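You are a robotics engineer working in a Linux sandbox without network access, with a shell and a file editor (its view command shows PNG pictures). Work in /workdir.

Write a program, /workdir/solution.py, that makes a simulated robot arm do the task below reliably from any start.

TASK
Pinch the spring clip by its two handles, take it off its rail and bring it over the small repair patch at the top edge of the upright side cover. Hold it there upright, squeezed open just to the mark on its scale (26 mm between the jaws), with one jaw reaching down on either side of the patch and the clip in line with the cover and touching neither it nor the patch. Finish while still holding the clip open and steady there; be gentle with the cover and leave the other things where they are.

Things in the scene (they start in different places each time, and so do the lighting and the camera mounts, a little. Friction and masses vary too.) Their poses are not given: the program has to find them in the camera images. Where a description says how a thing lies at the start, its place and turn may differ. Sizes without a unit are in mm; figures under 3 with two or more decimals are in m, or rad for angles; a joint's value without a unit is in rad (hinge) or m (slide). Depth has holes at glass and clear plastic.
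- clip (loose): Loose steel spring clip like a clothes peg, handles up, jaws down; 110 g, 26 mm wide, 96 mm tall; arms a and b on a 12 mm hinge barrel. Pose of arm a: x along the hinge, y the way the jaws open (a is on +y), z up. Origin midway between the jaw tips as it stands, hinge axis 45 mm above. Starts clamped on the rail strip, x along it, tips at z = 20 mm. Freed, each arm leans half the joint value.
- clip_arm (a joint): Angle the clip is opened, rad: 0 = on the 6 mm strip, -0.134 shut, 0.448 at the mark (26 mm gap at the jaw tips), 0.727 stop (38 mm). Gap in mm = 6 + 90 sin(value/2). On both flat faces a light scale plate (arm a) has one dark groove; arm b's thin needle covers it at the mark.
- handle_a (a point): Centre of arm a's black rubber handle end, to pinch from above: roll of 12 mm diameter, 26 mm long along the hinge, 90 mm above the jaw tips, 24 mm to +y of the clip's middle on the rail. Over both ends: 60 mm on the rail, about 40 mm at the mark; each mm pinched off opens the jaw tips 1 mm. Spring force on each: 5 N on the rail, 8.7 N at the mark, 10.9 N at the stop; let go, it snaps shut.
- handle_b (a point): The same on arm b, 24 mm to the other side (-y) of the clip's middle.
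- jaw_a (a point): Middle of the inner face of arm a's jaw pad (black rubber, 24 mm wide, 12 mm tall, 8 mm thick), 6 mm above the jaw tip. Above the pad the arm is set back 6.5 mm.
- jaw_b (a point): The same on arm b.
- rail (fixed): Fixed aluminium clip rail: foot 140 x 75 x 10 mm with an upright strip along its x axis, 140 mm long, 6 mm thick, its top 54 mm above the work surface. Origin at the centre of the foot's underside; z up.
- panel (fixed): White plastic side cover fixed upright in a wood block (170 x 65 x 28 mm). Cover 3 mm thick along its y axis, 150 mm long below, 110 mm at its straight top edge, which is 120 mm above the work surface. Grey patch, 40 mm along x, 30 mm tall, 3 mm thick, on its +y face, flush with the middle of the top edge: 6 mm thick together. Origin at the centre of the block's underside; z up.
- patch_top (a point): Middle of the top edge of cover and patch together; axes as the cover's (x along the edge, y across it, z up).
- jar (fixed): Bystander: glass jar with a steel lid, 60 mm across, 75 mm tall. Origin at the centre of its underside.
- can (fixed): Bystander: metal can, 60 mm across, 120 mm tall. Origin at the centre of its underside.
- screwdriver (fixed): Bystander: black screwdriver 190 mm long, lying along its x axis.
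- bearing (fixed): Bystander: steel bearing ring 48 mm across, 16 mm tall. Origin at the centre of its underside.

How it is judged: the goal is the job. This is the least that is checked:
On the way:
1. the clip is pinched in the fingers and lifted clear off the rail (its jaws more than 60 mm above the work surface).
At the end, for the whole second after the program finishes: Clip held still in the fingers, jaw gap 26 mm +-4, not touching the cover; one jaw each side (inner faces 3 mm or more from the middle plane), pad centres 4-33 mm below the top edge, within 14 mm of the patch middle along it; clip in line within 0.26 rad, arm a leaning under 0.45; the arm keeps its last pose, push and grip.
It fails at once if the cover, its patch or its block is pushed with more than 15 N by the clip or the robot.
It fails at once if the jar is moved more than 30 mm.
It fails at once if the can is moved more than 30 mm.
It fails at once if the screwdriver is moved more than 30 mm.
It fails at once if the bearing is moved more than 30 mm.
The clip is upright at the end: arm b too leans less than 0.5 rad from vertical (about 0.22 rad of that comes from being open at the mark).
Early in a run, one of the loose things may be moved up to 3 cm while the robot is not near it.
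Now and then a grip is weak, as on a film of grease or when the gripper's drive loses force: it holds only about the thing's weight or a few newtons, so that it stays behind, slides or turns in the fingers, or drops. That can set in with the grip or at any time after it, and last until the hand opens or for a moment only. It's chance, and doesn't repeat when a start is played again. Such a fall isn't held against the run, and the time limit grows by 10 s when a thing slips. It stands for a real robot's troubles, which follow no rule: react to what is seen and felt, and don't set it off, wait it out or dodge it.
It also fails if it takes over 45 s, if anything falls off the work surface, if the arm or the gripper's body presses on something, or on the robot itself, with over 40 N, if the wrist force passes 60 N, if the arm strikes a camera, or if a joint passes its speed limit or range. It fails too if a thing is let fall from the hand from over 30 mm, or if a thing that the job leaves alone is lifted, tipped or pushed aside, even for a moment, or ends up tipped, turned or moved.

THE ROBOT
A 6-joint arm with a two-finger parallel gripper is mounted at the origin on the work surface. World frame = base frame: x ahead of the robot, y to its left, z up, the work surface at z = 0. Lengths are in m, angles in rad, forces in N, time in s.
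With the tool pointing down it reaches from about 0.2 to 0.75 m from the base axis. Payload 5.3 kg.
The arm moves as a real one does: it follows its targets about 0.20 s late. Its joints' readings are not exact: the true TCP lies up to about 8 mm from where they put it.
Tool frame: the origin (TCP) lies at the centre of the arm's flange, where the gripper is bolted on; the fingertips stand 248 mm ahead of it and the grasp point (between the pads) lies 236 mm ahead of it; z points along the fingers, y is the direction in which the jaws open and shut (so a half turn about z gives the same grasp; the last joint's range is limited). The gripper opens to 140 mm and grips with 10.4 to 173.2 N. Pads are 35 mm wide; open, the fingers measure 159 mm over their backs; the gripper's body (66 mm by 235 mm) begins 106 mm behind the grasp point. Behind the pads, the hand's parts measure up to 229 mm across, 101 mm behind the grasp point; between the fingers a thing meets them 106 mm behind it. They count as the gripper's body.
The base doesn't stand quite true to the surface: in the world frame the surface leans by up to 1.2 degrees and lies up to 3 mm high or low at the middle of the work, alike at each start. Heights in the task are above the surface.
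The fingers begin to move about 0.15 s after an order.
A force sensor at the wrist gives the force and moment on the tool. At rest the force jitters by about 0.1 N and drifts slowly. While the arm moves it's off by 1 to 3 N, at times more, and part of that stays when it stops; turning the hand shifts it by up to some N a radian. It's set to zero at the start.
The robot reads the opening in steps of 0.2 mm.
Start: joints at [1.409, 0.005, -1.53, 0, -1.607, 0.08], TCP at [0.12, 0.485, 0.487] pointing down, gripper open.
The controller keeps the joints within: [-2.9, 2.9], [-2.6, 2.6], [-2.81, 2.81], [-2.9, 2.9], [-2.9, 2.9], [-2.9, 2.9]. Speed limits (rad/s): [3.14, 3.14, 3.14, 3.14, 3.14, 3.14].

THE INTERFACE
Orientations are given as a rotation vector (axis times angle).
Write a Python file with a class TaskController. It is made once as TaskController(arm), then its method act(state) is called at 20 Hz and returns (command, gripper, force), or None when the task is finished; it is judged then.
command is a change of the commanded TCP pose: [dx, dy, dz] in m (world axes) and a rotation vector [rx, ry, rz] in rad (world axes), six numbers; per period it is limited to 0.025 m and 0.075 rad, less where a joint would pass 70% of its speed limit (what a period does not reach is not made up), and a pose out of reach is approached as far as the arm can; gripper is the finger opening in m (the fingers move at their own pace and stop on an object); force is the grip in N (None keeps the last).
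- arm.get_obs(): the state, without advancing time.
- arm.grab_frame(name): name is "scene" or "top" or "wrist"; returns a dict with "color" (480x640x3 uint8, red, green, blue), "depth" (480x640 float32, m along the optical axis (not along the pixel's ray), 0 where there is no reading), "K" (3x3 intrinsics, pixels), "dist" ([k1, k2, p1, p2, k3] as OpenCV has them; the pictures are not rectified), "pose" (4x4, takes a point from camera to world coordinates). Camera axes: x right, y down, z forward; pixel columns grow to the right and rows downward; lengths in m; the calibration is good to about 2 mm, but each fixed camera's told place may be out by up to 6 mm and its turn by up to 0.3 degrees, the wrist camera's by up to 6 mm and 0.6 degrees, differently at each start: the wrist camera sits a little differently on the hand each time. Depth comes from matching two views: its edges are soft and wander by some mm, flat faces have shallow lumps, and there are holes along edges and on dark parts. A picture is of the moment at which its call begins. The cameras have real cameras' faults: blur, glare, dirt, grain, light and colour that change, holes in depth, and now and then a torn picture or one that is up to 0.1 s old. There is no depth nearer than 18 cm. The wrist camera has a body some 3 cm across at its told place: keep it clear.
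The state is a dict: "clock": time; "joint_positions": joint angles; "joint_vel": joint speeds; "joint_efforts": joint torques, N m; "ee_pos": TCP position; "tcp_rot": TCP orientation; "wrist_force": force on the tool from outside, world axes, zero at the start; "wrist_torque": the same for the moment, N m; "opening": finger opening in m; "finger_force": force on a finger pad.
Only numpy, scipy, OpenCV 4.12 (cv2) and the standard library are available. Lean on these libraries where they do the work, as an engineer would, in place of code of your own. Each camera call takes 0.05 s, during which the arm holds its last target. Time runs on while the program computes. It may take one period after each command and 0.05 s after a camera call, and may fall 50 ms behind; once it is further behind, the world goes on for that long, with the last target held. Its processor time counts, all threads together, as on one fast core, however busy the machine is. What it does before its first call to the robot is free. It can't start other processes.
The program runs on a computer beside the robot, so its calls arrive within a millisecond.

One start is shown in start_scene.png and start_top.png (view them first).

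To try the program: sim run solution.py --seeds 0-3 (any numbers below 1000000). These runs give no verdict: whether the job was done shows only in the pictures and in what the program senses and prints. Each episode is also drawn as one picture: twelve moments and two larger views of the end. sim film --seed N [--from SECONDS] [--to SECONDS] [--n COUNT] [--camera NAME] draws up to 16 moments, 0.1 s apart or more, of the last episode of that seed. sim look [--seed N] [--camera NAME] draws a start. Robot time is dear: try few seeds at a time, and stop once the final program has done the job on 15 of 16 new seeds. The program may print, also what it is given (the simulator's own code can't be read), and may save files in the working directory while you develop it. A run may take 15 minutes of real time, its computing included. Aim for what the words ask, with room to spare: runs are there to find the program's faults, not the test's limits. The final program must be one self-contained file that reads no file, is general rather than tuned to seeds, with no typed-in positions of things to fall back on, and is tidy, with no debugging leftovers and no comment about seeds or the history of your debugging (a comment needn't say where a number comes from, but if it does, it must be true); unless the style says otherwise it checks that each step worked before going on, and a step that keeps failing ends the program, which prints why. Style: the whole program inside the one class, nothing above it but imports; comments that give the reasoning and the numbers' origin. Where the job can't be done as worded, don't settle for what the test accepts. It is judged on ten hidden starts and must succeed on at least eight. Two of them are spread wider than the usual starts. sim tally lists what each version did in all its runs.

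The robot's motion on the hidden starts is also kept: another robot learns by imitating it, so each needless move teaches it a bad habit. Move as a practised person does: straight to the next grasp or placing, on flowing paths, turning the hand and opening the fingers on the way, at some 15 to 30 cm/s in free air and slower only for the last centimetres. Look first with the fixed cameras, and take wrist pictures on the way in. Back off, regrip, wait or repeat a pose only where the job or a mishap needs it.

View /workdir/start_scene.png

View /workdir/start_top.png

```bash
cd /workdir; ls -la; sim --help; sim run --help; sim film --help; sim look --help; nproc; python3 -c "import matplotlib; print(matplotlib.__version__)"; python3 -V
```

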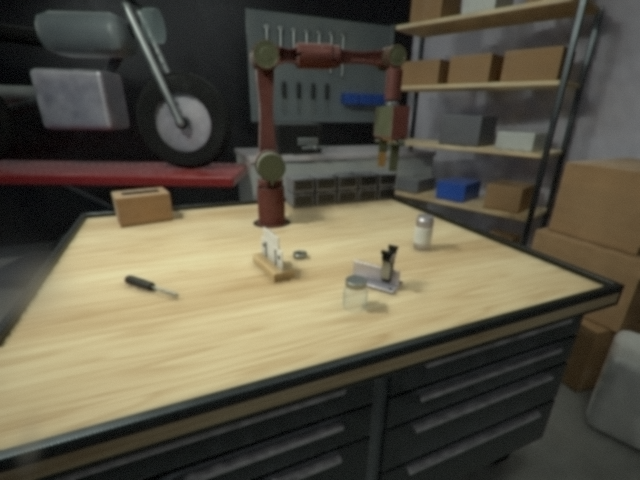

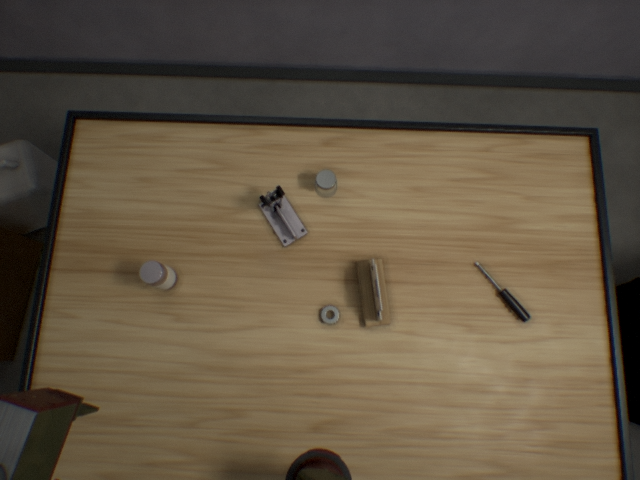

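```text
total 740
drwxr-xr-x  3 agent agent   4096 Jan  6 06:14 .
drwxr-xr-x 23 root  root    4096 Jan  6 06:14 ..
drwxr-xr-x  2 agent agent   4096 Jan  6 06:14 pics
-rw-r--r--  1 agent agent 385723 Jan  1  1970 start_scene.png
-rw-r--r--  1 agent agent 356115 Jan  1  1970 start_top.png
usage: sim [-h] {run,look,film,tally} ...

positional arguments:
  {run,look,film,tally}

options:
  -h, --help            show this help message and exit
usage: sim run [-h] [--seeds SEEDS] [--film] program

positional arguments:
  program

options:
  -h, --help     show this help message and exit
  --seeds SEEDS
  --film
usage: sim film [-h] [--seed SEED] [--from START] [--to STOP] [--n N]
                [--camera CAMERA]

options:
  -h, --help       show this help message and exit
  --seed SEED
  --from START
  --to STOP
  --n N
  --camera CAMERA
usage: sim look [-h] [--seed SEED] [--camera CAMERA]

options:
  -h, --help       show this help message and exit
  --seed SEED
  --camera CAMERA
4
Python 3.13.15
Traceback (most recent call last):
  File "<string>", line 1, in <module>
    import matplotlib; print(matplotlib.__version__)
    ^^^^^^^^^^^^^^^^^
ModuleNotFoundError: No module named 'matplotlib'
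```

```bash
cd /workdir; mkdir -p data; cat > probe0.py <<'E'
import numpy as np, pickle, os, time
class TaskController:
    def __init__(s, arm):
        s.arm=arm
    def act(s, st):
        print(st)
        fr={n:[s.arm.grab_frame(n) for _ in range(2)] for n in ('top','scene','wrist')}
        for n in fr: print(n, fr[n][0]['K'],fr[n][0]['dist'],fr[n][0]['pose'], list(fr[n][0]))
        k=len([f for f in os.listdir('/workdir/data') if f.startswith('p0')])
        pickle.dump((st,fr),open('/workdir/data/p0_%d_%d.pkl'%(k,os.getpid()),'wb'))
        return None
E
sim run probe0.py --seeds 0-5; ls data pics
```

```text
seed 0: ran (1.6 s)
  peaks (forces smoothed over 0.04 s; joint_speed as a share of its limit): {'wrist_N': 0.06, 'joint_speed': 0.0}
  printed:
    {'clock': 0.0, 'joint_positions': array([ 1.40918572e+00,  5.59219085e-03, -1.53021249e+00,  1.75323812e-04,
           -1.60669378e+00,  8.01526122e-02]), 'joint_vel': array([ 0.00196303, -0.00100949, -0.00413462, -0.00156382, -0.00274473,
           -0.00012687]), 'joint_efforts': array([-1.97815611e-01, -3.27183653e+01,  2.83006482e+01, -2.22388450e+00,
           -7.44067302e-02,  1.55477531e-03]), 'ee_pos': array([0.11967957, 0.48544362, 0.48604826]), 'tcp_rot': array([ 2.47272083e+00,  1.93706146e+00, -1.23257173e-03]), 'wrist_force': array([0., 0., 0.]), 'wrist_torque': array([-3.83993669e-05, -5.40291360e-04,  3.26827863e-04]), 'finger_force': 0.0, 'opening': 0.140184}
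    top [[463.70666667   0.         321.42      ]
     [  0.         463.87333333 239.59333333]
     [  0.           0.           1.        ]] [ 8.700e-03 -5.664e-02 -3.500e-04  8.000e-05  3.764e-02] [[-2.52295828e-02 -9.78413006e-01  2.05113279e-01  3.39405426e-01]
     [-9.99681046e-01  2.49244727e-02 -4.07144524e-03 -1.34816280e-04]
     [-1.12878535e-03 -2.05150578e-01 -9.78729772e-01  1.21547483e+00]
     [ 0.00000000e+00  0.00000000e+00  0.00000000e+00  1.00000000e+00]] ['color', 'depth', 'K', 'dist', 'pose']
    scene [[350.32   0.   325.26]
     [  0.   350.32 249.58]
     [  0.     0.     1.  ]] [0. 0. 0. 0. 0.] [[ 3.84780433e-01  3.63773396e-01 -8.48300027e-01  1.42138322e+00]
     [ 9.23007090e-01 -1.50265176e-01  3.54229147e-01 -3.48571818e-01]
     [ 1.38918715e-03 -9.19287384e-01 -3.93584523e-01  4.91494405e-01]
     [ 0.00000000e+00  0.00000000e+00  0.00000000e+00  1.00000000e+00]] ['color', 'depth', 'K', 'dist', 'pose']
    wrist [[231.52289951   0.         321.1369028 ]
     [  0.         231.62570016 240.86803954]
     [  0.           0.           1.        ]] [0. 0. 0. 0. 0.] [[ 9.70818069e-01 -2.30169038e-01 -6.73386267e-02  1.62001195e-01]
     [-2.39816762e-01 -9.31239027e-01 -2.74375282e-01  5.70105982e-01]
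     [ 4.44337501e-04  2.82517412e-01 -9.59262068e-01  4.47370994e-01]
     [ 0.00000000e+00  0.00000000e+00  0.00000000e+00  1.00000000e+00]] ['color', 'depth', 'K', 'dist', 'pose']
seed 1: ran (1.6 s)
  peaks (forces smoothed over 0.04 s; joint_speed as a share of its limit): {'wrist_N': 0.06, 'joint_speed': 0.0}
  printed:
    {'clock': 0.0, 'joint_positions': array([ 1.40920791e+00,  5.61252540e-03, -1.53024343e+00,  1.53237728e-04,
           -1.60668751e+00,  8.02113016e-02]), 'joint_vel': array([-0.00049543,  0.00072354, -0.00361027, -0.00023217,  0.00409638,
            0.00297513]), 'joint_efforts': array([-1.96917881e-01, -3.27237938e+01,  2.83026972e+01, -2.22326970e+00,
           -6.98320966e-02,  3.75396895e-03]), 'ee_pos': array([0.11967287, 0.48544641, 0.48602398]), 'tcp_rot': array([ 2.47272012e+00,  1.93698651e+00, -1.26100543e-03]), 'wrist_force': array([0., 0., 0.]), 'wrist_torque': array([0.00626228, 0.00417462, 0.0023597 ]), 'finger_force': 0.0, 'opening': 0.140184}
    top [[463.70666667   0.         321.42      ]
     [  0.         463.87333333 239.59333333]
     [  0.           0.           1.        ]] [ 8.700e-03 -5.664e-02 -3.500e-04  8.000e-05  3.764e-02] [[-3.97828626e-02 -9.76273220e-01  2.12856579e-01  3.22043348e-01]
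     [-9.99172603e-01  4.06702089e-02 -2.10050197e-04  1.04580492e-02]
     [-8.45185515e-03 -2.12688818e-01 -9.77083432e-01  1.23664290e+00]
     [ 0.00000000e+00  0.00000000e+00  0.00000000e+00  1.00000000e+00]] ['color', 'depth', 'K', 'dist', 'pose']
    scene [[350.32   0.   325.26]
     [  0.   350.32 249.58]
     [  0.     0.     1.  ]] [0. 0. 0. 0. 0.] [[ 0.40883988  0.33284619 -0.84974312  1.42391503]
     [ 0.91258948 -0.14348466  0.38287412 -0.37002251]
     [ 0.00551308 -0.93200084 -0.36241418  0.45312231]
     [ 0.          0.          0.          1.        ]] ['color', 'depth', 'K', 'dist', 'pose']
    wrist [[231.52289951   0.         321.1369028 ]
     [  0.         231.62570016 240.86803954]
     [  0.           0.           1.        ]] [0. 0. 0. 0. 0.] [[ 9.70818069e-01 -2.30169038e-01 -6.73386267e-02  1.62009462e-01]
     [-2.39816762e-01 -9.31239027e-01 -2.74375282e-01  5.70102913e-01]
     [ 4.44337501e-04  2.82517412e-01 -9.59262068e-01  4.47368214e-01]
     [ 0.00000000e+00  0.00000000e+00  0.00000000e+00  1.00000000e+00]] ['color', 'depth', 'K', 'dist', 'pose']
seed 2: ran (1.6 s)
  peaks (forces smoothed over 0.04 s; joint_speed as a share of its limit): {'wrist_N': 0.06, 'joint_speed': 0.0}
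  printed:
    {'clock': 0.0, 'joint_positions': array([ 1.40923778e+00,  5.61328486e-03, -1.53022916e+00,  1.73254687e-04,
           -1.60671165e+00,  8.02291026e-02]), 'joint_vel': array([-0.00093876, -0.0014961 ,  0.00168633,  0.00119849,  0.00237376,
           -0.00274097]), 'joint_efforts': array([-1.97800740e-01, -3.27274430e+01,  2.83004865e+01, -2.22396702e+00,
           -7.40310914e-02, -3.08318421e-03]), 'ee_pos': array([0.11965451, 0.48544877, 0.48602959]), 'tcp_rot': array([ 2.47271363e+00,  1.93700692e+00, -1.29455673e-03]), 'wrist_force': array([0., 0., 0.]), 'wrist_torque': array([-9.61331657e-05,  9.09773062e-04,  6.86053909e-04]), 'finger_force': 0.0, 'opening': 0.140184}
    top [[463.70666667   0.         321.42      ]
     [  0.         463.87333333 239.59333333]
     [  0.           0.           1.        ]] [ 8.700e-03 -5.664e-02 -3.500e-04  8.000e-05  3.764e-02] [[-0.10274728 -0.97263977  0.20836235  0.33350862]
     [-0.99469911  0.09960677 -0.02553786  0.02741842]
     [ 0.00408484 -0.20988179 -0.97771824  1.24185794]
     [ 0.          0.          0.          1.        ]] ['color', 'depth', 'K', 'dist', 'pose']
    scene [[350.32   0.   325.26]
     [  0.   350.32 249.58]
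     [  0.     0.     1.  ]] [0. 0. 0. 0. 0.] [[ 0.37322725  0.35109368 -0.85874015  1.44059406]
     [ 0.92739442 -0.16645208  0.33501239 -0.34242866]
     [-0.02531835 -0.92142658 -0.38772677  0.47712644]
     [ 0.          0.          0.          1.        ]] ['color', 'depth', 'K', 'dist', 'pose']
    wrist [[231.52289951   0.         321.1369028 ]
     [  0.         231.62570016 240.86803954]
     [  0.           0.           1.        ]] [0. 0. 0. 0. 0.] [[ 9.70818069e-01 -2.30169038e-01 -6.73386267e-02  1.62023345e-01]
     [-2.39816762e-01 -9.31239027e-01 -2.74375282e-01  5.70106934e-01]
     [ 4.44337501e-04  2.82517412e-01 -9.59262068e-01  4.47365839e-01]
     [ 0.00000000e+00  0.00000000e+00  0.00000000e+00  1.00000000e+00]] ['color', 'depth', 'K', 'dist', 'pose']
seed 3: ran (1.6 s)
  peaks (forces smoothed over 0.04 s; joint_speed as a share of its limit): {'wrist_N': 0.06, 'joint_speed': 0.0}
  printed:
    {'clock': 0.0, 'joint_positions': array([ 1.40921626e+00,  5.60929248e-03, -1.53025133e+00,  1.70733136e-04,
           -1.60665765e+00,  8.01996103e-02]), 'joint_vel': array([-0.00152424,  0.00187313, -0.00018536,  0.00190617, -0.00048271,
           -0.0019061 ]), 'joint_efforts': array([-2.01265613e-01, -3.27335739e+01,  2.82995538e+01, -2.21932258e+00,
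           -7.20775649e-02, -6.94817882e-04]), 'ee_pos': array([0.11966624, 0.48545126, 0.48602072]), 'tcp_rot': array([ 2.47272369e+00,  1.93703051e+00, -1.25052335e-03]), 'wrist_force': array([0., 0., 0.]), 'wrist_torque': array([-0.00492995,  0.00077217,  0.00375822]), 'finger_force': 0.0, 'opening': 0.140184}
    top [[463.70666667   0.         321.42      ]
     [  0.         463.87333333 239.59333333]
     [  0.           0.           1.        ]] [ 8.700e-03 -5.664e-02 -3.500e-04  8.000e-05  3.764e-02] [[ 0.02299296 -0.98365955  0.17856429  0.3465443 ]
     [-0.99972209 -0.02169337  0.0092274   0.01062101]
     [-0.00520295 -0.17872683 -0.98388498  1.24269559]
     [ 0.          0.          0.          1.        ]] ['color', 'depth', 'K', 'dist', 'pose']
    scene [[350.32   0.   325.26]
     [  0.   350.32 249.58]
     [  0.     0.     1.  ]] [0. 0. 0. 0. 0.] [[ 0.38256367  0.35702252 -0.85216193  1.43982665]
     [ 0.92387606 -0.15770651  0.34868565 -0.35786815]
     [-0.00990286 -0.92068647 -0.39017734  0.47842144]
     [ 0.          0.          0.          1.        ]] ['color', 'depth', 'K', 'dist', 'pose']
    wrist [[231.52289951   0.         321.1369028 ]
     [  0.         231.62570016 240.86803954]
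     [  0.           0.           1.        ]] [0. 0. 0. 0. 0.] [[ 9.70818069e-01 -2.30169038e-01 -6.73386267e-02  1.62007228e-01]
     [-2.39816762e-01 -9.31239027e-01 -2.74375282e-01  5.70104320e-01]
     [ 4.44337501e-04  2.82517412e-01 -9.59262068e-01  4.47369123e-01]
     [ 0.00000000e+00  0.00000000e+00  0.00000000e+00  1.00000000e+00]] ['color', 'depth', 'K', 'dist', 'pose']
seed 4: ran (1.6 s)
  peaks (forces smoothed over 0.04 s; joint_speed as a share of its limit): {'wrist_N': 0.06, 'joint_speed': 0.0}
  printed:
    {'clock': 0.0, 'joint_positions': array([ 1.40921314e+00,  5.61345954e-03, -1.53023543e+00,  1.88524581e-04,
           -1.60668289e+00,  8.01980978e-02]), 'joint_vel': array([-0.00020329,  0.0009387 , -0.00158563, -0.0016711 , -0.00142127,
            0.0007188 ]), 'joint_efforts': array([-1.98522705e-01, -3.27306550e+01,  2.82995353e+01, -2.22232534e+00,
           -7.77333652e-02, -2.36653783e-03]), 'ee_pos': array([0.11966443, 0.48545046, 0.48602556]), 'tcp_rot': array([ 2.47272771e+00,  1.93703172e+00, -1.28504929e-03]), 'wrist_force': array([0., 0., 0.]), 'wrist_torque': array([ 0.00087453, -0.00163567,  0.00765414]), 'finger_force': 0.0, 'opening': 0.140184}
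    top [[463.70666667   0.         321.42      ]
     [  0.         463.87333333 239.59333333]
     [  0.           0.           1.        ]] [ 8.700e-03 -5.664e-02 -3.500e-04  8.000e-05  3.764e-02] [[ 0.0861394  -0.9731406   0.21348857  0.32312254]
     [-0.99627418 -0.08504441  0.01432528 -0.00264159]
     [ 0.0042155  -0.21392712 -0.97684053  1.24003709]
     [ 0.          0.          0.          1.        ]] ['color', 'depth', 'K', 'dist', 'pose']
    scene [[350.32   0.   325.26]
     [  0.   350.32 249.58]
     [  0.     0.     1.  ]] [0. 0. 0. 0. 0.] [[ 0.37930422  0.33505233 -0.86247797  1.43739551]
     [ 0.92517267 -0.15099525  0.34821827 -0.33278562]
     [-0.01355873 -0.93002171 -0.36725439  0.47805423]
     [ 0.          0.          0.          1.        ]] ['color', 'depth', 'K', 'dist', 'pose']
    wrist [[231.52289951   0.         321.1369028 ]
     [  0.         231.62570016 240.86803954]
     [  0.           0.           1.        ]] [0. 0. 0. 0. 0.] [[ 9.70818069e-01 -2.30169038e-01 -6.73386267e-02  1.62008627e-01]
     [-2.39816762e-01 -9.31239027e-01 -2.74375282e-01  5.70101289e-01]
     [ 4.44337501e-04  2.82517412e-01 -9.59262068e-01  4.47367988e-01]
     [ 0.00000000e+00  0.00000000e+00  0.00000000e+00  1.00000000e+00]] ['color', 'depth', 'K', 'dist', 'pose']
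seed 5: ran (1.6 s)
  peaks (forces smoothed over 0.04 s; joint_speed as a share of its limit): {'wrist_N': 0.06, 'joint_speed': 0.0}
  printed:
    {'clock': 0.0, 'joint_positions': array([ 1.40921793e+00,  5.58993229e-03, -1.53024120e+00,  1.36896285e-04,
           -1.60667867e+00,  8.01702177e-02]), 'joint_vel': array([ 0.00115129,  0.00384884, -0.00230765, -0.00325728,  0.00131529,
           -0.00018277]), 'joint_efforts': array([-1.98113220e-01, -3.27382424e+01,  2.82953888e+01, -2.22041727e+00,
           -7.88444658e-02,  1.82618726e-03]), 'ee_pos': array([0.11967039, 0.48544382, 0.48603724]), 'tcp_rot': array([ 2.47267973e+00,  1.93705567e+00, -1.20475445e-03]), 'wrist_force': array([0., 0., 0.]), 'wrist_torque': array([-0.00736627, -0.0025908 , -0.00062845]), 'finger_force': 0.0, 'opening': 0.140184}
    top [[463.70666667   0.         321.42      ]
     [  0.         463.87333333 239.59333333]
     [  0.           0.           1.        ]] [ 8.700e-03 -5.664e-02 -3.500e-04  8.000e-05  3.764e-02] [[-0.10592728 -0.97379057  0.20127427  0.33193543]
     [-0.99437304  0.10399756 -0.02016843  0.02229251]
     [-0.0012922  -0.20227809 -0.97932727  1.22762558]
     [ 0.          0.          0.          1.        ]] ['color', 'depth', 'K', 'dist', 'pose']
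    scene [[350.32   0.   325.26]
     [  0.   350.32 249.58]
     [  0.     0.     1.  ]] [0. 0. 0. 0. 0.] [[ 0.38863937  0.35200952 -0.85149794  1.42761847]
     [ 0.92125585 -0.13268838  0.36562475 -0.36079027]
     [ 0.01571951 -0.92654363 -0.37585875  0.477337  ]
     [ 0.          0.          0.          1.        ]] ['color', 'depth', 'K', 'dist', 'pose']
    wrist [[231.52289951   0.         321.1369028 ]
     [  0.         231.62570016 240.86803954]
     [  0.           0.           1.        ]] [0. 0. 0. 0. 0.] [[ 9.70818069e-01 -2.30169038e-01 -6.73386267e-02  1.62018035e-01]
     [-2.39816762e-01 -9.31239027e-01 -2.74375282e-01  5.70108612e-01]
     [ 4.44337501e-04  2.82517412e-01 -9.59262068e-01  4.47367603e-01]
     [ 0.00000000e+00  0.00000000e+00  0.00000000e+00  1.00000000e+00]] ['color', 'depth', 'K', 'dist', 'pose']
6 run
data:
p0_0_885.pkl
p0_1_882.pkl
p0_2_881.pkl
p0_3_877.pkl
p0_4_2120.pkl
p0_5_2123.pkl

pics:
```

```bash
cd /workdir; cat > u.py <<'E'
import numpy as np, cv2, pickle, glob
from scipy.spatial.transform import Rotation as R
np.set_printoptions(precision=4,suppress=True,linewidth=160)
def cloud(f):
    u,v=np.meshgrid(np.arange(640.),np.arange(480.))
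    n=cv2.undistortPoints(np.stack([u,v],-1).reshape(-1,1,2),f['K'],np.array(f['dist'])).reshape(480,640,2)
    d=f['depth']; P=np.dstack([n*d[...,None],d])
    return P@f['pose'][:3,:3].T+f['pose'][:3,3]
def hm(f,lo=-.01,hi=.13):
    z=cloud(f)[...,2]
    c=cv2.applyColorMap(np.uint8(np.clip((z-lo)/(hi-lo),0,1)*255),cv2.COLORMAP_TURBO); c[f['depth']==0]=0
    return c
def bgr(f): return f['color'][...,::-1].copy()
E
python3 -c "
from u import *
ims=[]
for p in sorted(glob.glob('data/p0*')):
    st,fr=pickle.load(open(p,'rb')); f=fr['top'][0]
    ims.append(np.hstack([bgr(f),hm(f)]))
cv2.imwrite('a.png',np.vstack(ims[:3]));cv2.imwrite('b.png',np.vstack(ims[3:]))
cv2.imwrite('c.png',np.vstack([np.hstack([bgr(fr[n][0]),hm(fr[n][0],hi=.3)]) for n in ('scene','wrist')]))
T=np.eye(4);T[:3,:3]=R.from_rotvec(st['tcp_rot']).as_matrix();T[:3,3]=st['ee_pos'];print(T);print(np.linalg.inv(T)@fr['wrist'][0]['pose'])
"
```

View /workdir/a.png

View /workdir/b.png

View /workdir/c.png

```text
[[ 0.2394  0.9709 -0.0003  0.1197]
 [ 0.9709 -0.2394 -0.0009  0.4854]
 [-0.0009 -0.0001 -1.      0.486 ]
 [ 0.      0.      0.      1.    ]]
[[-0.0004 -0.9595 -0.2816  0.0924]
 [ 1.     -0.0006  0.0004  0.0209]
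 [-0.0005 -0.2816  0.9595  0.0386]
 [ 0.      0.      0.      1.    ]]
```

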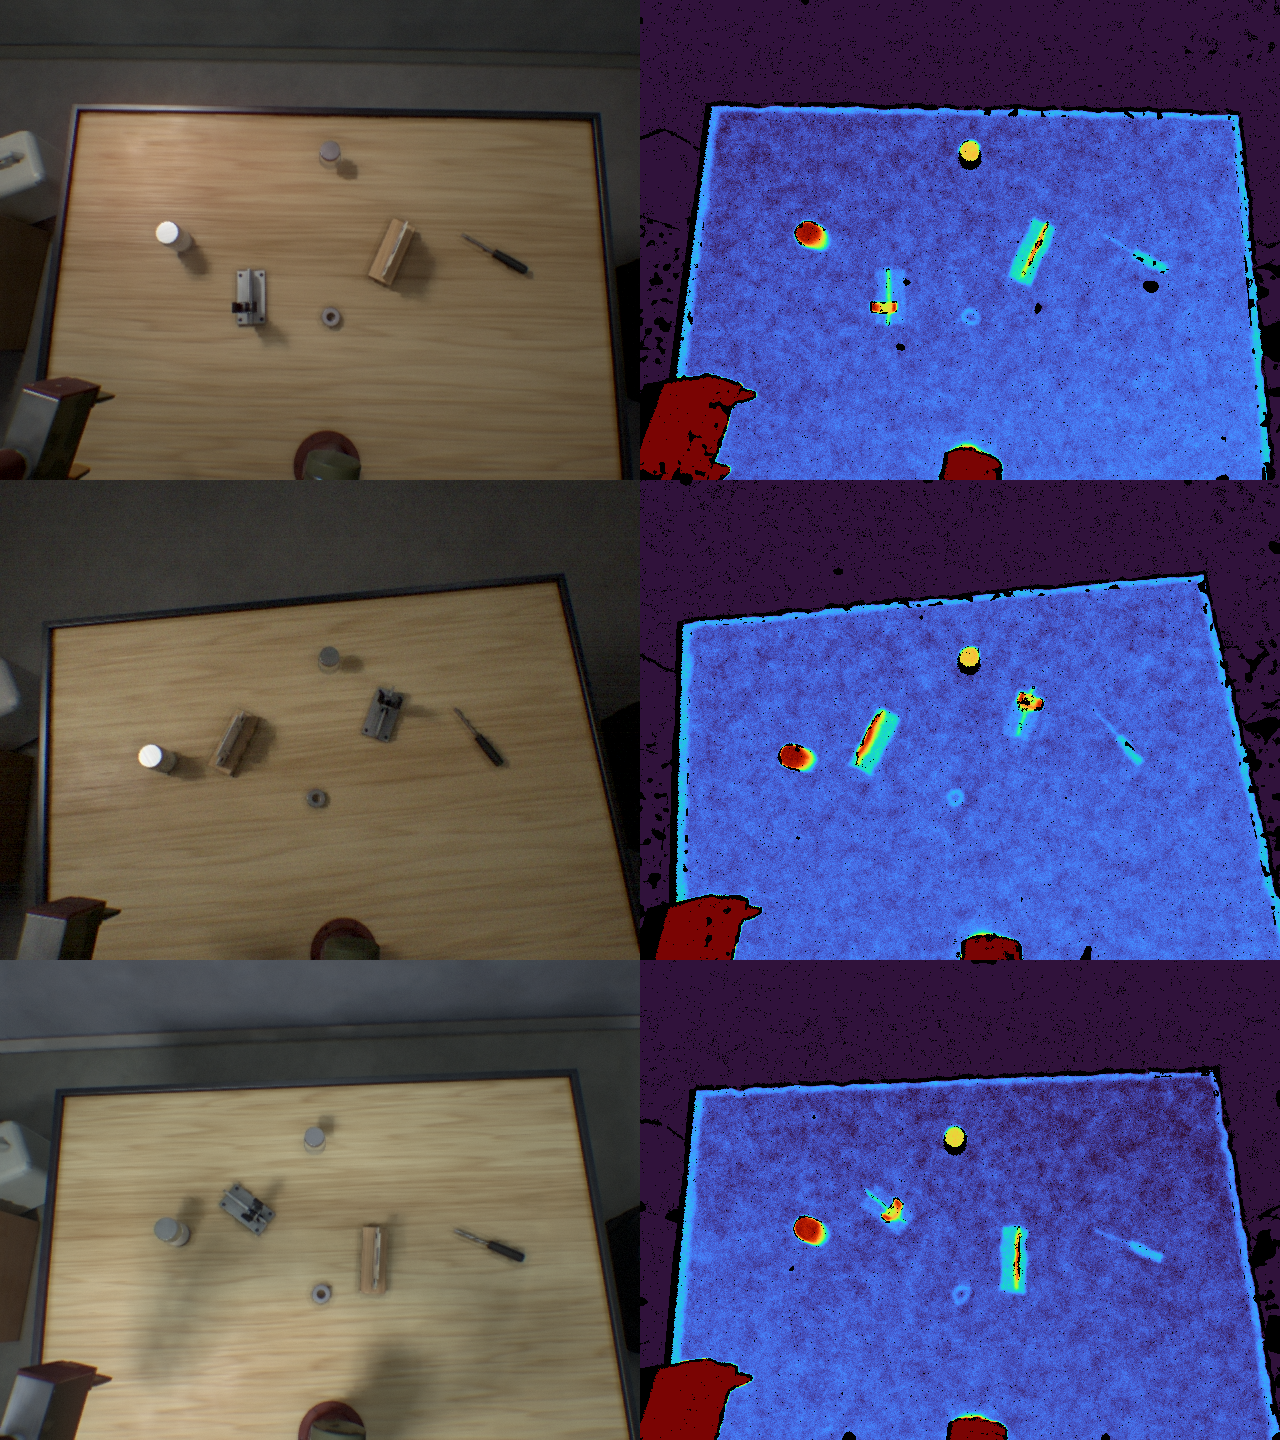

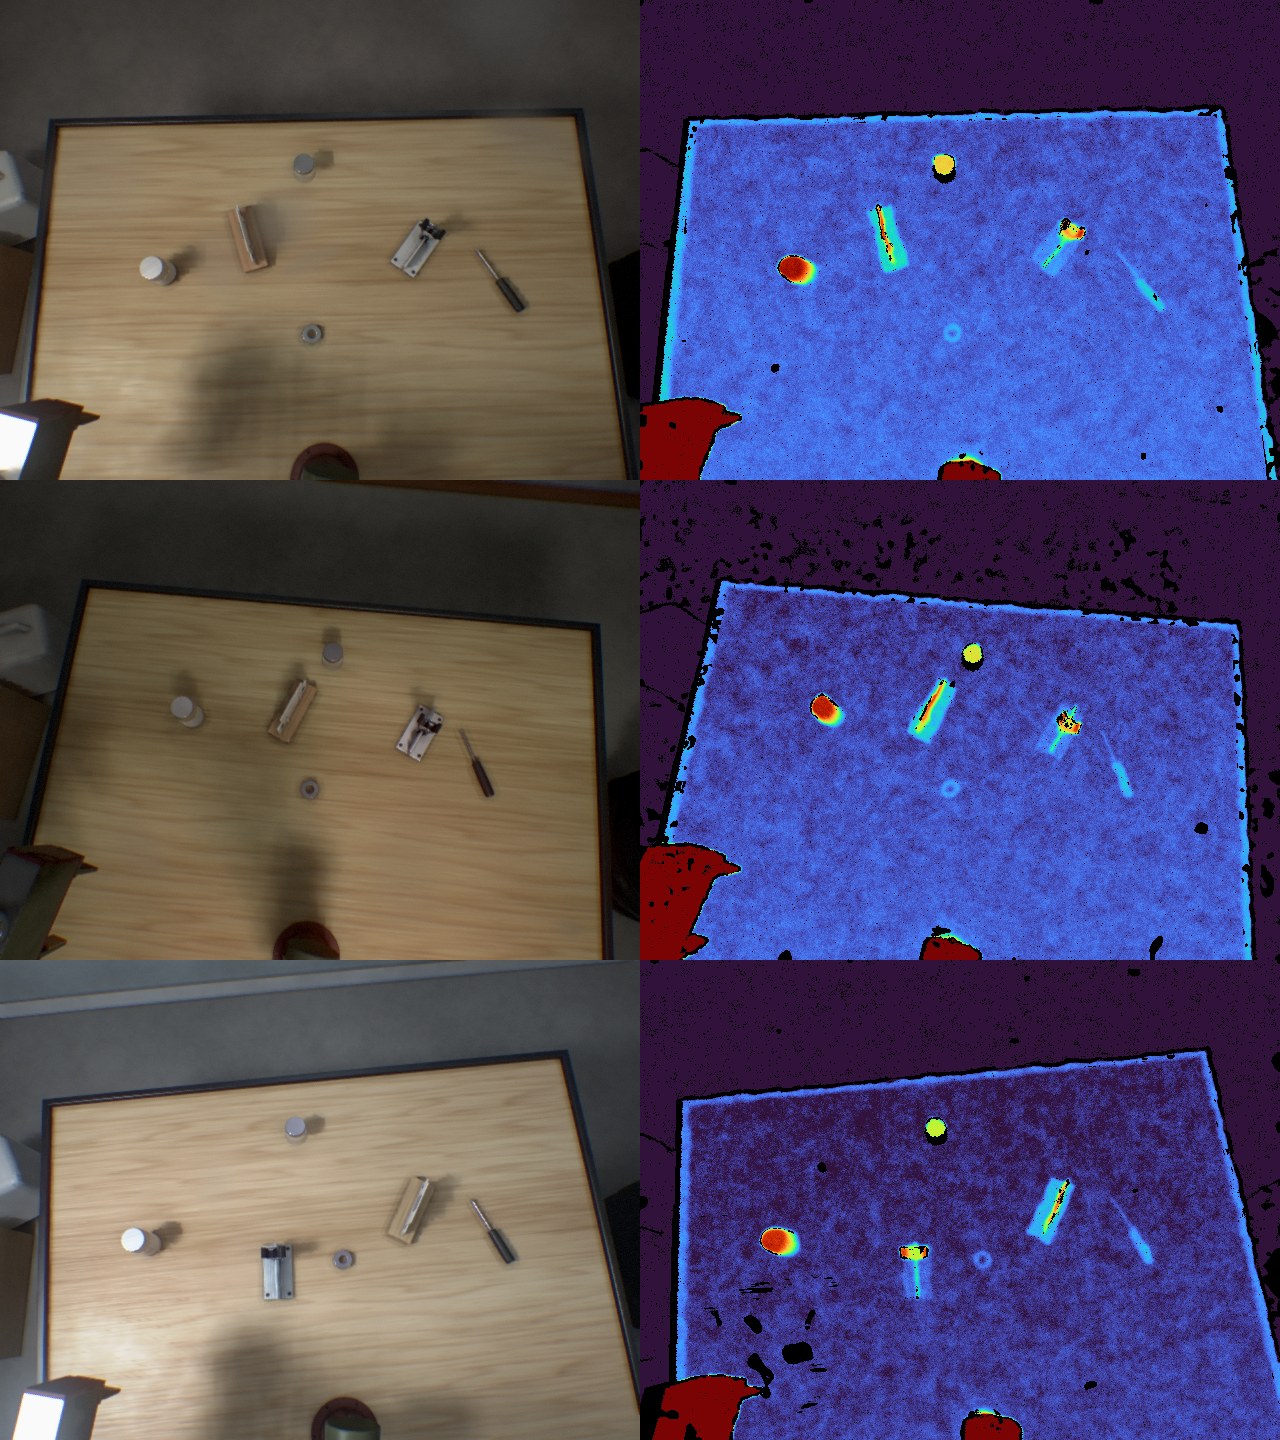

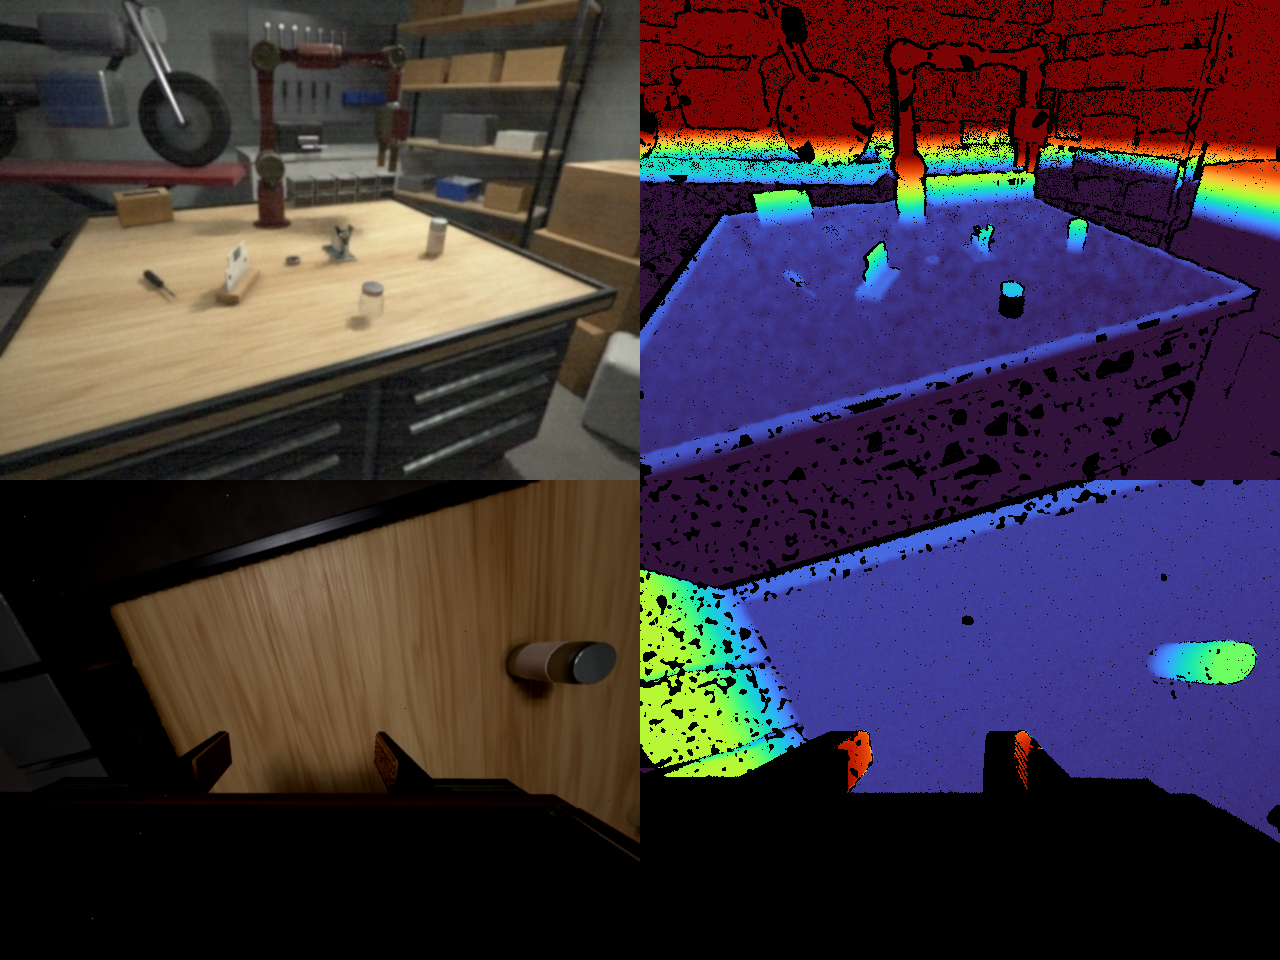

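```bash
cd /workdir; cat > t1.py <<'E'
from u import *
import time
def plane(P):
    Q=P[(abs(P[:,2])<.025)&(P[:,0]>.15)&(P[:,0]<.8)&(abs(P[:,1])<.55)][::7]
    for tol in (.012,.006,.004):
        c=np.linalg.lstsq(np.c_[Q[:,:2],np.ones(len(Q))],Q[:,2],rcond=None)[0]
        Q=Q[abs(Q[:,:2]@c[:2]+c[2]-Q[:,2])<tol]
    return c
def comps(f):
    P=cloud(f); ok=f['depth']>0; c=plane(P[ok]); h=P[...,2]-P[...,:2]@c[:2]-c[2]
    r=np.hypot(P[...,0],P[...,1])
    m=ok&(h>.02)&(h<.16)&(r>.17)&(r<.85)
    n,lab=cv2.connectedComponents(cv2.dilate(np.uint8(m),np.ones((5,5))))
    out=[]
    for i in range(1,n):
        k=(lab==i)&m
        if k.sum()<60: continue
        out.append(np.c_[P[k][:,:2],h[k]])
    return c,out
if __name__=='__main__':
  for p in sorted(glob.glob('data/p0*')):
    st,fr=pickle.load(open(p,'rb')); f=fr['top'][0]
    c,o=comps(f); print(p,c, plane(cloud(fr['scene'][0])[fr['scene'][0]['depth']>0]))
    for Q in o:
        ce,sz,a=cv2.minAreaRect(np.float32(Q[:,:2]*1000))
        print('  ',len(Q),np.round(ce),np.round(sz),round(a),np.percentile(Q[:,2],[25,50,75,97]))
E
python3 t1.py
```

```text
data/p0_0_885.pkl [-0.0076 -0.0039  0.0081] [-0.006  -0.003   0.0022]
   335 [811.   8.] [77. 58.] 1 [0.0696 0.0752 0.0779 0.0813]
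   1398 [ 544. -165.] [ 67. 181.] 65 [0.0268 0.0301 0.0364 0.0874]
   718 [570. 422.] [103.  71.] 65 [0.0598 0.104  0.1195 0.1248]
   213 [ 520. -475.] [91. 25.] 60 [0.0225 0.0245 0.0269 0.0302]
   528 [412. 207.] [ 77. 134.] 69 [0.0327 0.0461 0.0727 0.1132]
   262 [312. 735.] [233.  41.] 7 [0.0209 0.022  0.0233 0.0293]
   212 [ 273. -739.] [ 20. 260.] 89 [0.0208 0.0216 0.0227 0.0259]
data/p0_1_882.pkl [-0.0034 -0.0006  0.0073] [-0.0066  0.0045  0.0031]
   323 [763. -41.] [57. 75.] 69 [0.0688 0.0733 0.0758 0.0795]
   488 [ 597. -188.] [ 76. 134.] 83 [0.0329 0.0489 0.0772 0.1077]
   1439 [561. 232.] [ 71. 172.] 59 [0.0273 0.0314 0.0598 0.1063]
   138 [ 466. -435.] [86. 19.] 32 [0.0213 0.0231 0.0249 0.029 ]
   691 [535. 433.] [100.  64.] 72 [0.0742 0.1105 0.1192 0.1238]
   66 [370. 740.] [ 16. 122.] 89 [0.0206 0.0212 0.0218 0.0243]
   65 [ 190. -734.] [ 15. 126.] 88 [0.0204 0.0212 0.0224 0.0244]
   142 [252. 728.] [85. 45.] 6 [0.0211 0.0224 0.0242 0.0366]
data/p0_2_881.pkl [-0.0083  0.0043  0.0057] [-0.0054  0.0028  0.0016]
   318 [759.  21.] [77. 57.] 6 [0.0711 0.0746 0.0768 0.0803]
   464 [582. 207.] [134.  70.] 28 [0.0321 0.0588 0.0804 0.1089]
   744 [520. 411.] [102.  69.] 69 [0.0724 0.1114 0.1179 0.123 ]
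   1385 [ 425. -117.] [ 69. 172.] 84 [0.0256 0.0285 0.0352 0.093 ]
   177 [ 428. -463.] [87. 22.] 60 [0.0215 0.023  0.0248 0.0278]
   175 [293. 740.] [222. 101.] 24 [0.0207 0.0216 0.0227 0.0581]
data/p0_3_877.pkl [-0.0077  0.0007  0.0092] [-0.0108  0.0029  0.0142]
   352 [791.  37.] [73. 63.] 3 [0.0697 0.0739 0.0763 0.0797]
   1343 [602. 191.] [182.  68.] 18 [0.0265 0.0294 0.0356 0.0953]
   516 [ 561. -272.] [ 72. 145.] 65 [0.0331 0.0478 0.0767 0.1061]
   821 [520. 422.] [102.  71.] 60 [0.0696 0.1071 0.1172 0.1213]
   181 [ 434. -484.] [92. 19.] 38 [0.0214 0.0231 0.025  0.0283]
   72 [ 365. -733.] [100.  11.] 4 [0.0207 0.0217 0.0227 0.0262]
   310 [318. 737.] [226.  23.] 1 [0.021  0.0219 0.0233 0.0259]
   87 [ 243. -733.] [112.  17.] 1 [0.0209 0.0218 0.0229 0.0247]
data/p0_4_2120.pkl [-0.0091 -0.0012  0.006 ] [-0.0099  0.0002  0.0119]
   277 [772.   3.] [71. 50.] 17 [0.0679 0.0717 0.0738 0.0773]
   1300 [613.  92.] [ 69. 178.] 64 [0.0269 0.0309 0.0505 0.0982]
   680 [580. 380.] [98. 64.] 51 [0.0596 0.1023 0.1177 0.1219]
   486 [ 591. -255.] [ 75. 135.] 40 [0.0313 0.0445 0.0776 0.1077]
   176 [ 468. -417.] [89. 21.] 22 [0.0217 0.0233 0.0251 0.0284]
   97 [267. 734.] [131.  40.] 13 [0.0208 0.0215 0.0231 0.0479]
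data/p0_5_2123.pkl [-0.0071 -0.0003 -0.0012] [-0.0105 -0.0024  0.0093]
   276 [782.  49.] [62. 64.] 64 [0.0686 0.072  0.0745 0.0773]
   1369 [ 535. -238.] [ 68. 184.] 58 [0.027  0.0302 0.0367 0.0935]
   854 [520. 482.] [108.  72.] 68 [0.0658 0.1038 0.1184 0.1235]
   119 [ 321. -735.] [220.  14.] 0 [0.0206 0.0214 0.0225 0.0255]
   225 [ 409. -458.] [95. 25.] 18 [0.0221 0.0241 0.027  0.0313]
   503 [415. 122.] [136.  77.] 15 [0.0339 0.051  0.0734 0.1112]
   173 [273. 740.] [157.  60.] 20 [0.0211 0.022  0.0238 0.0526]
```

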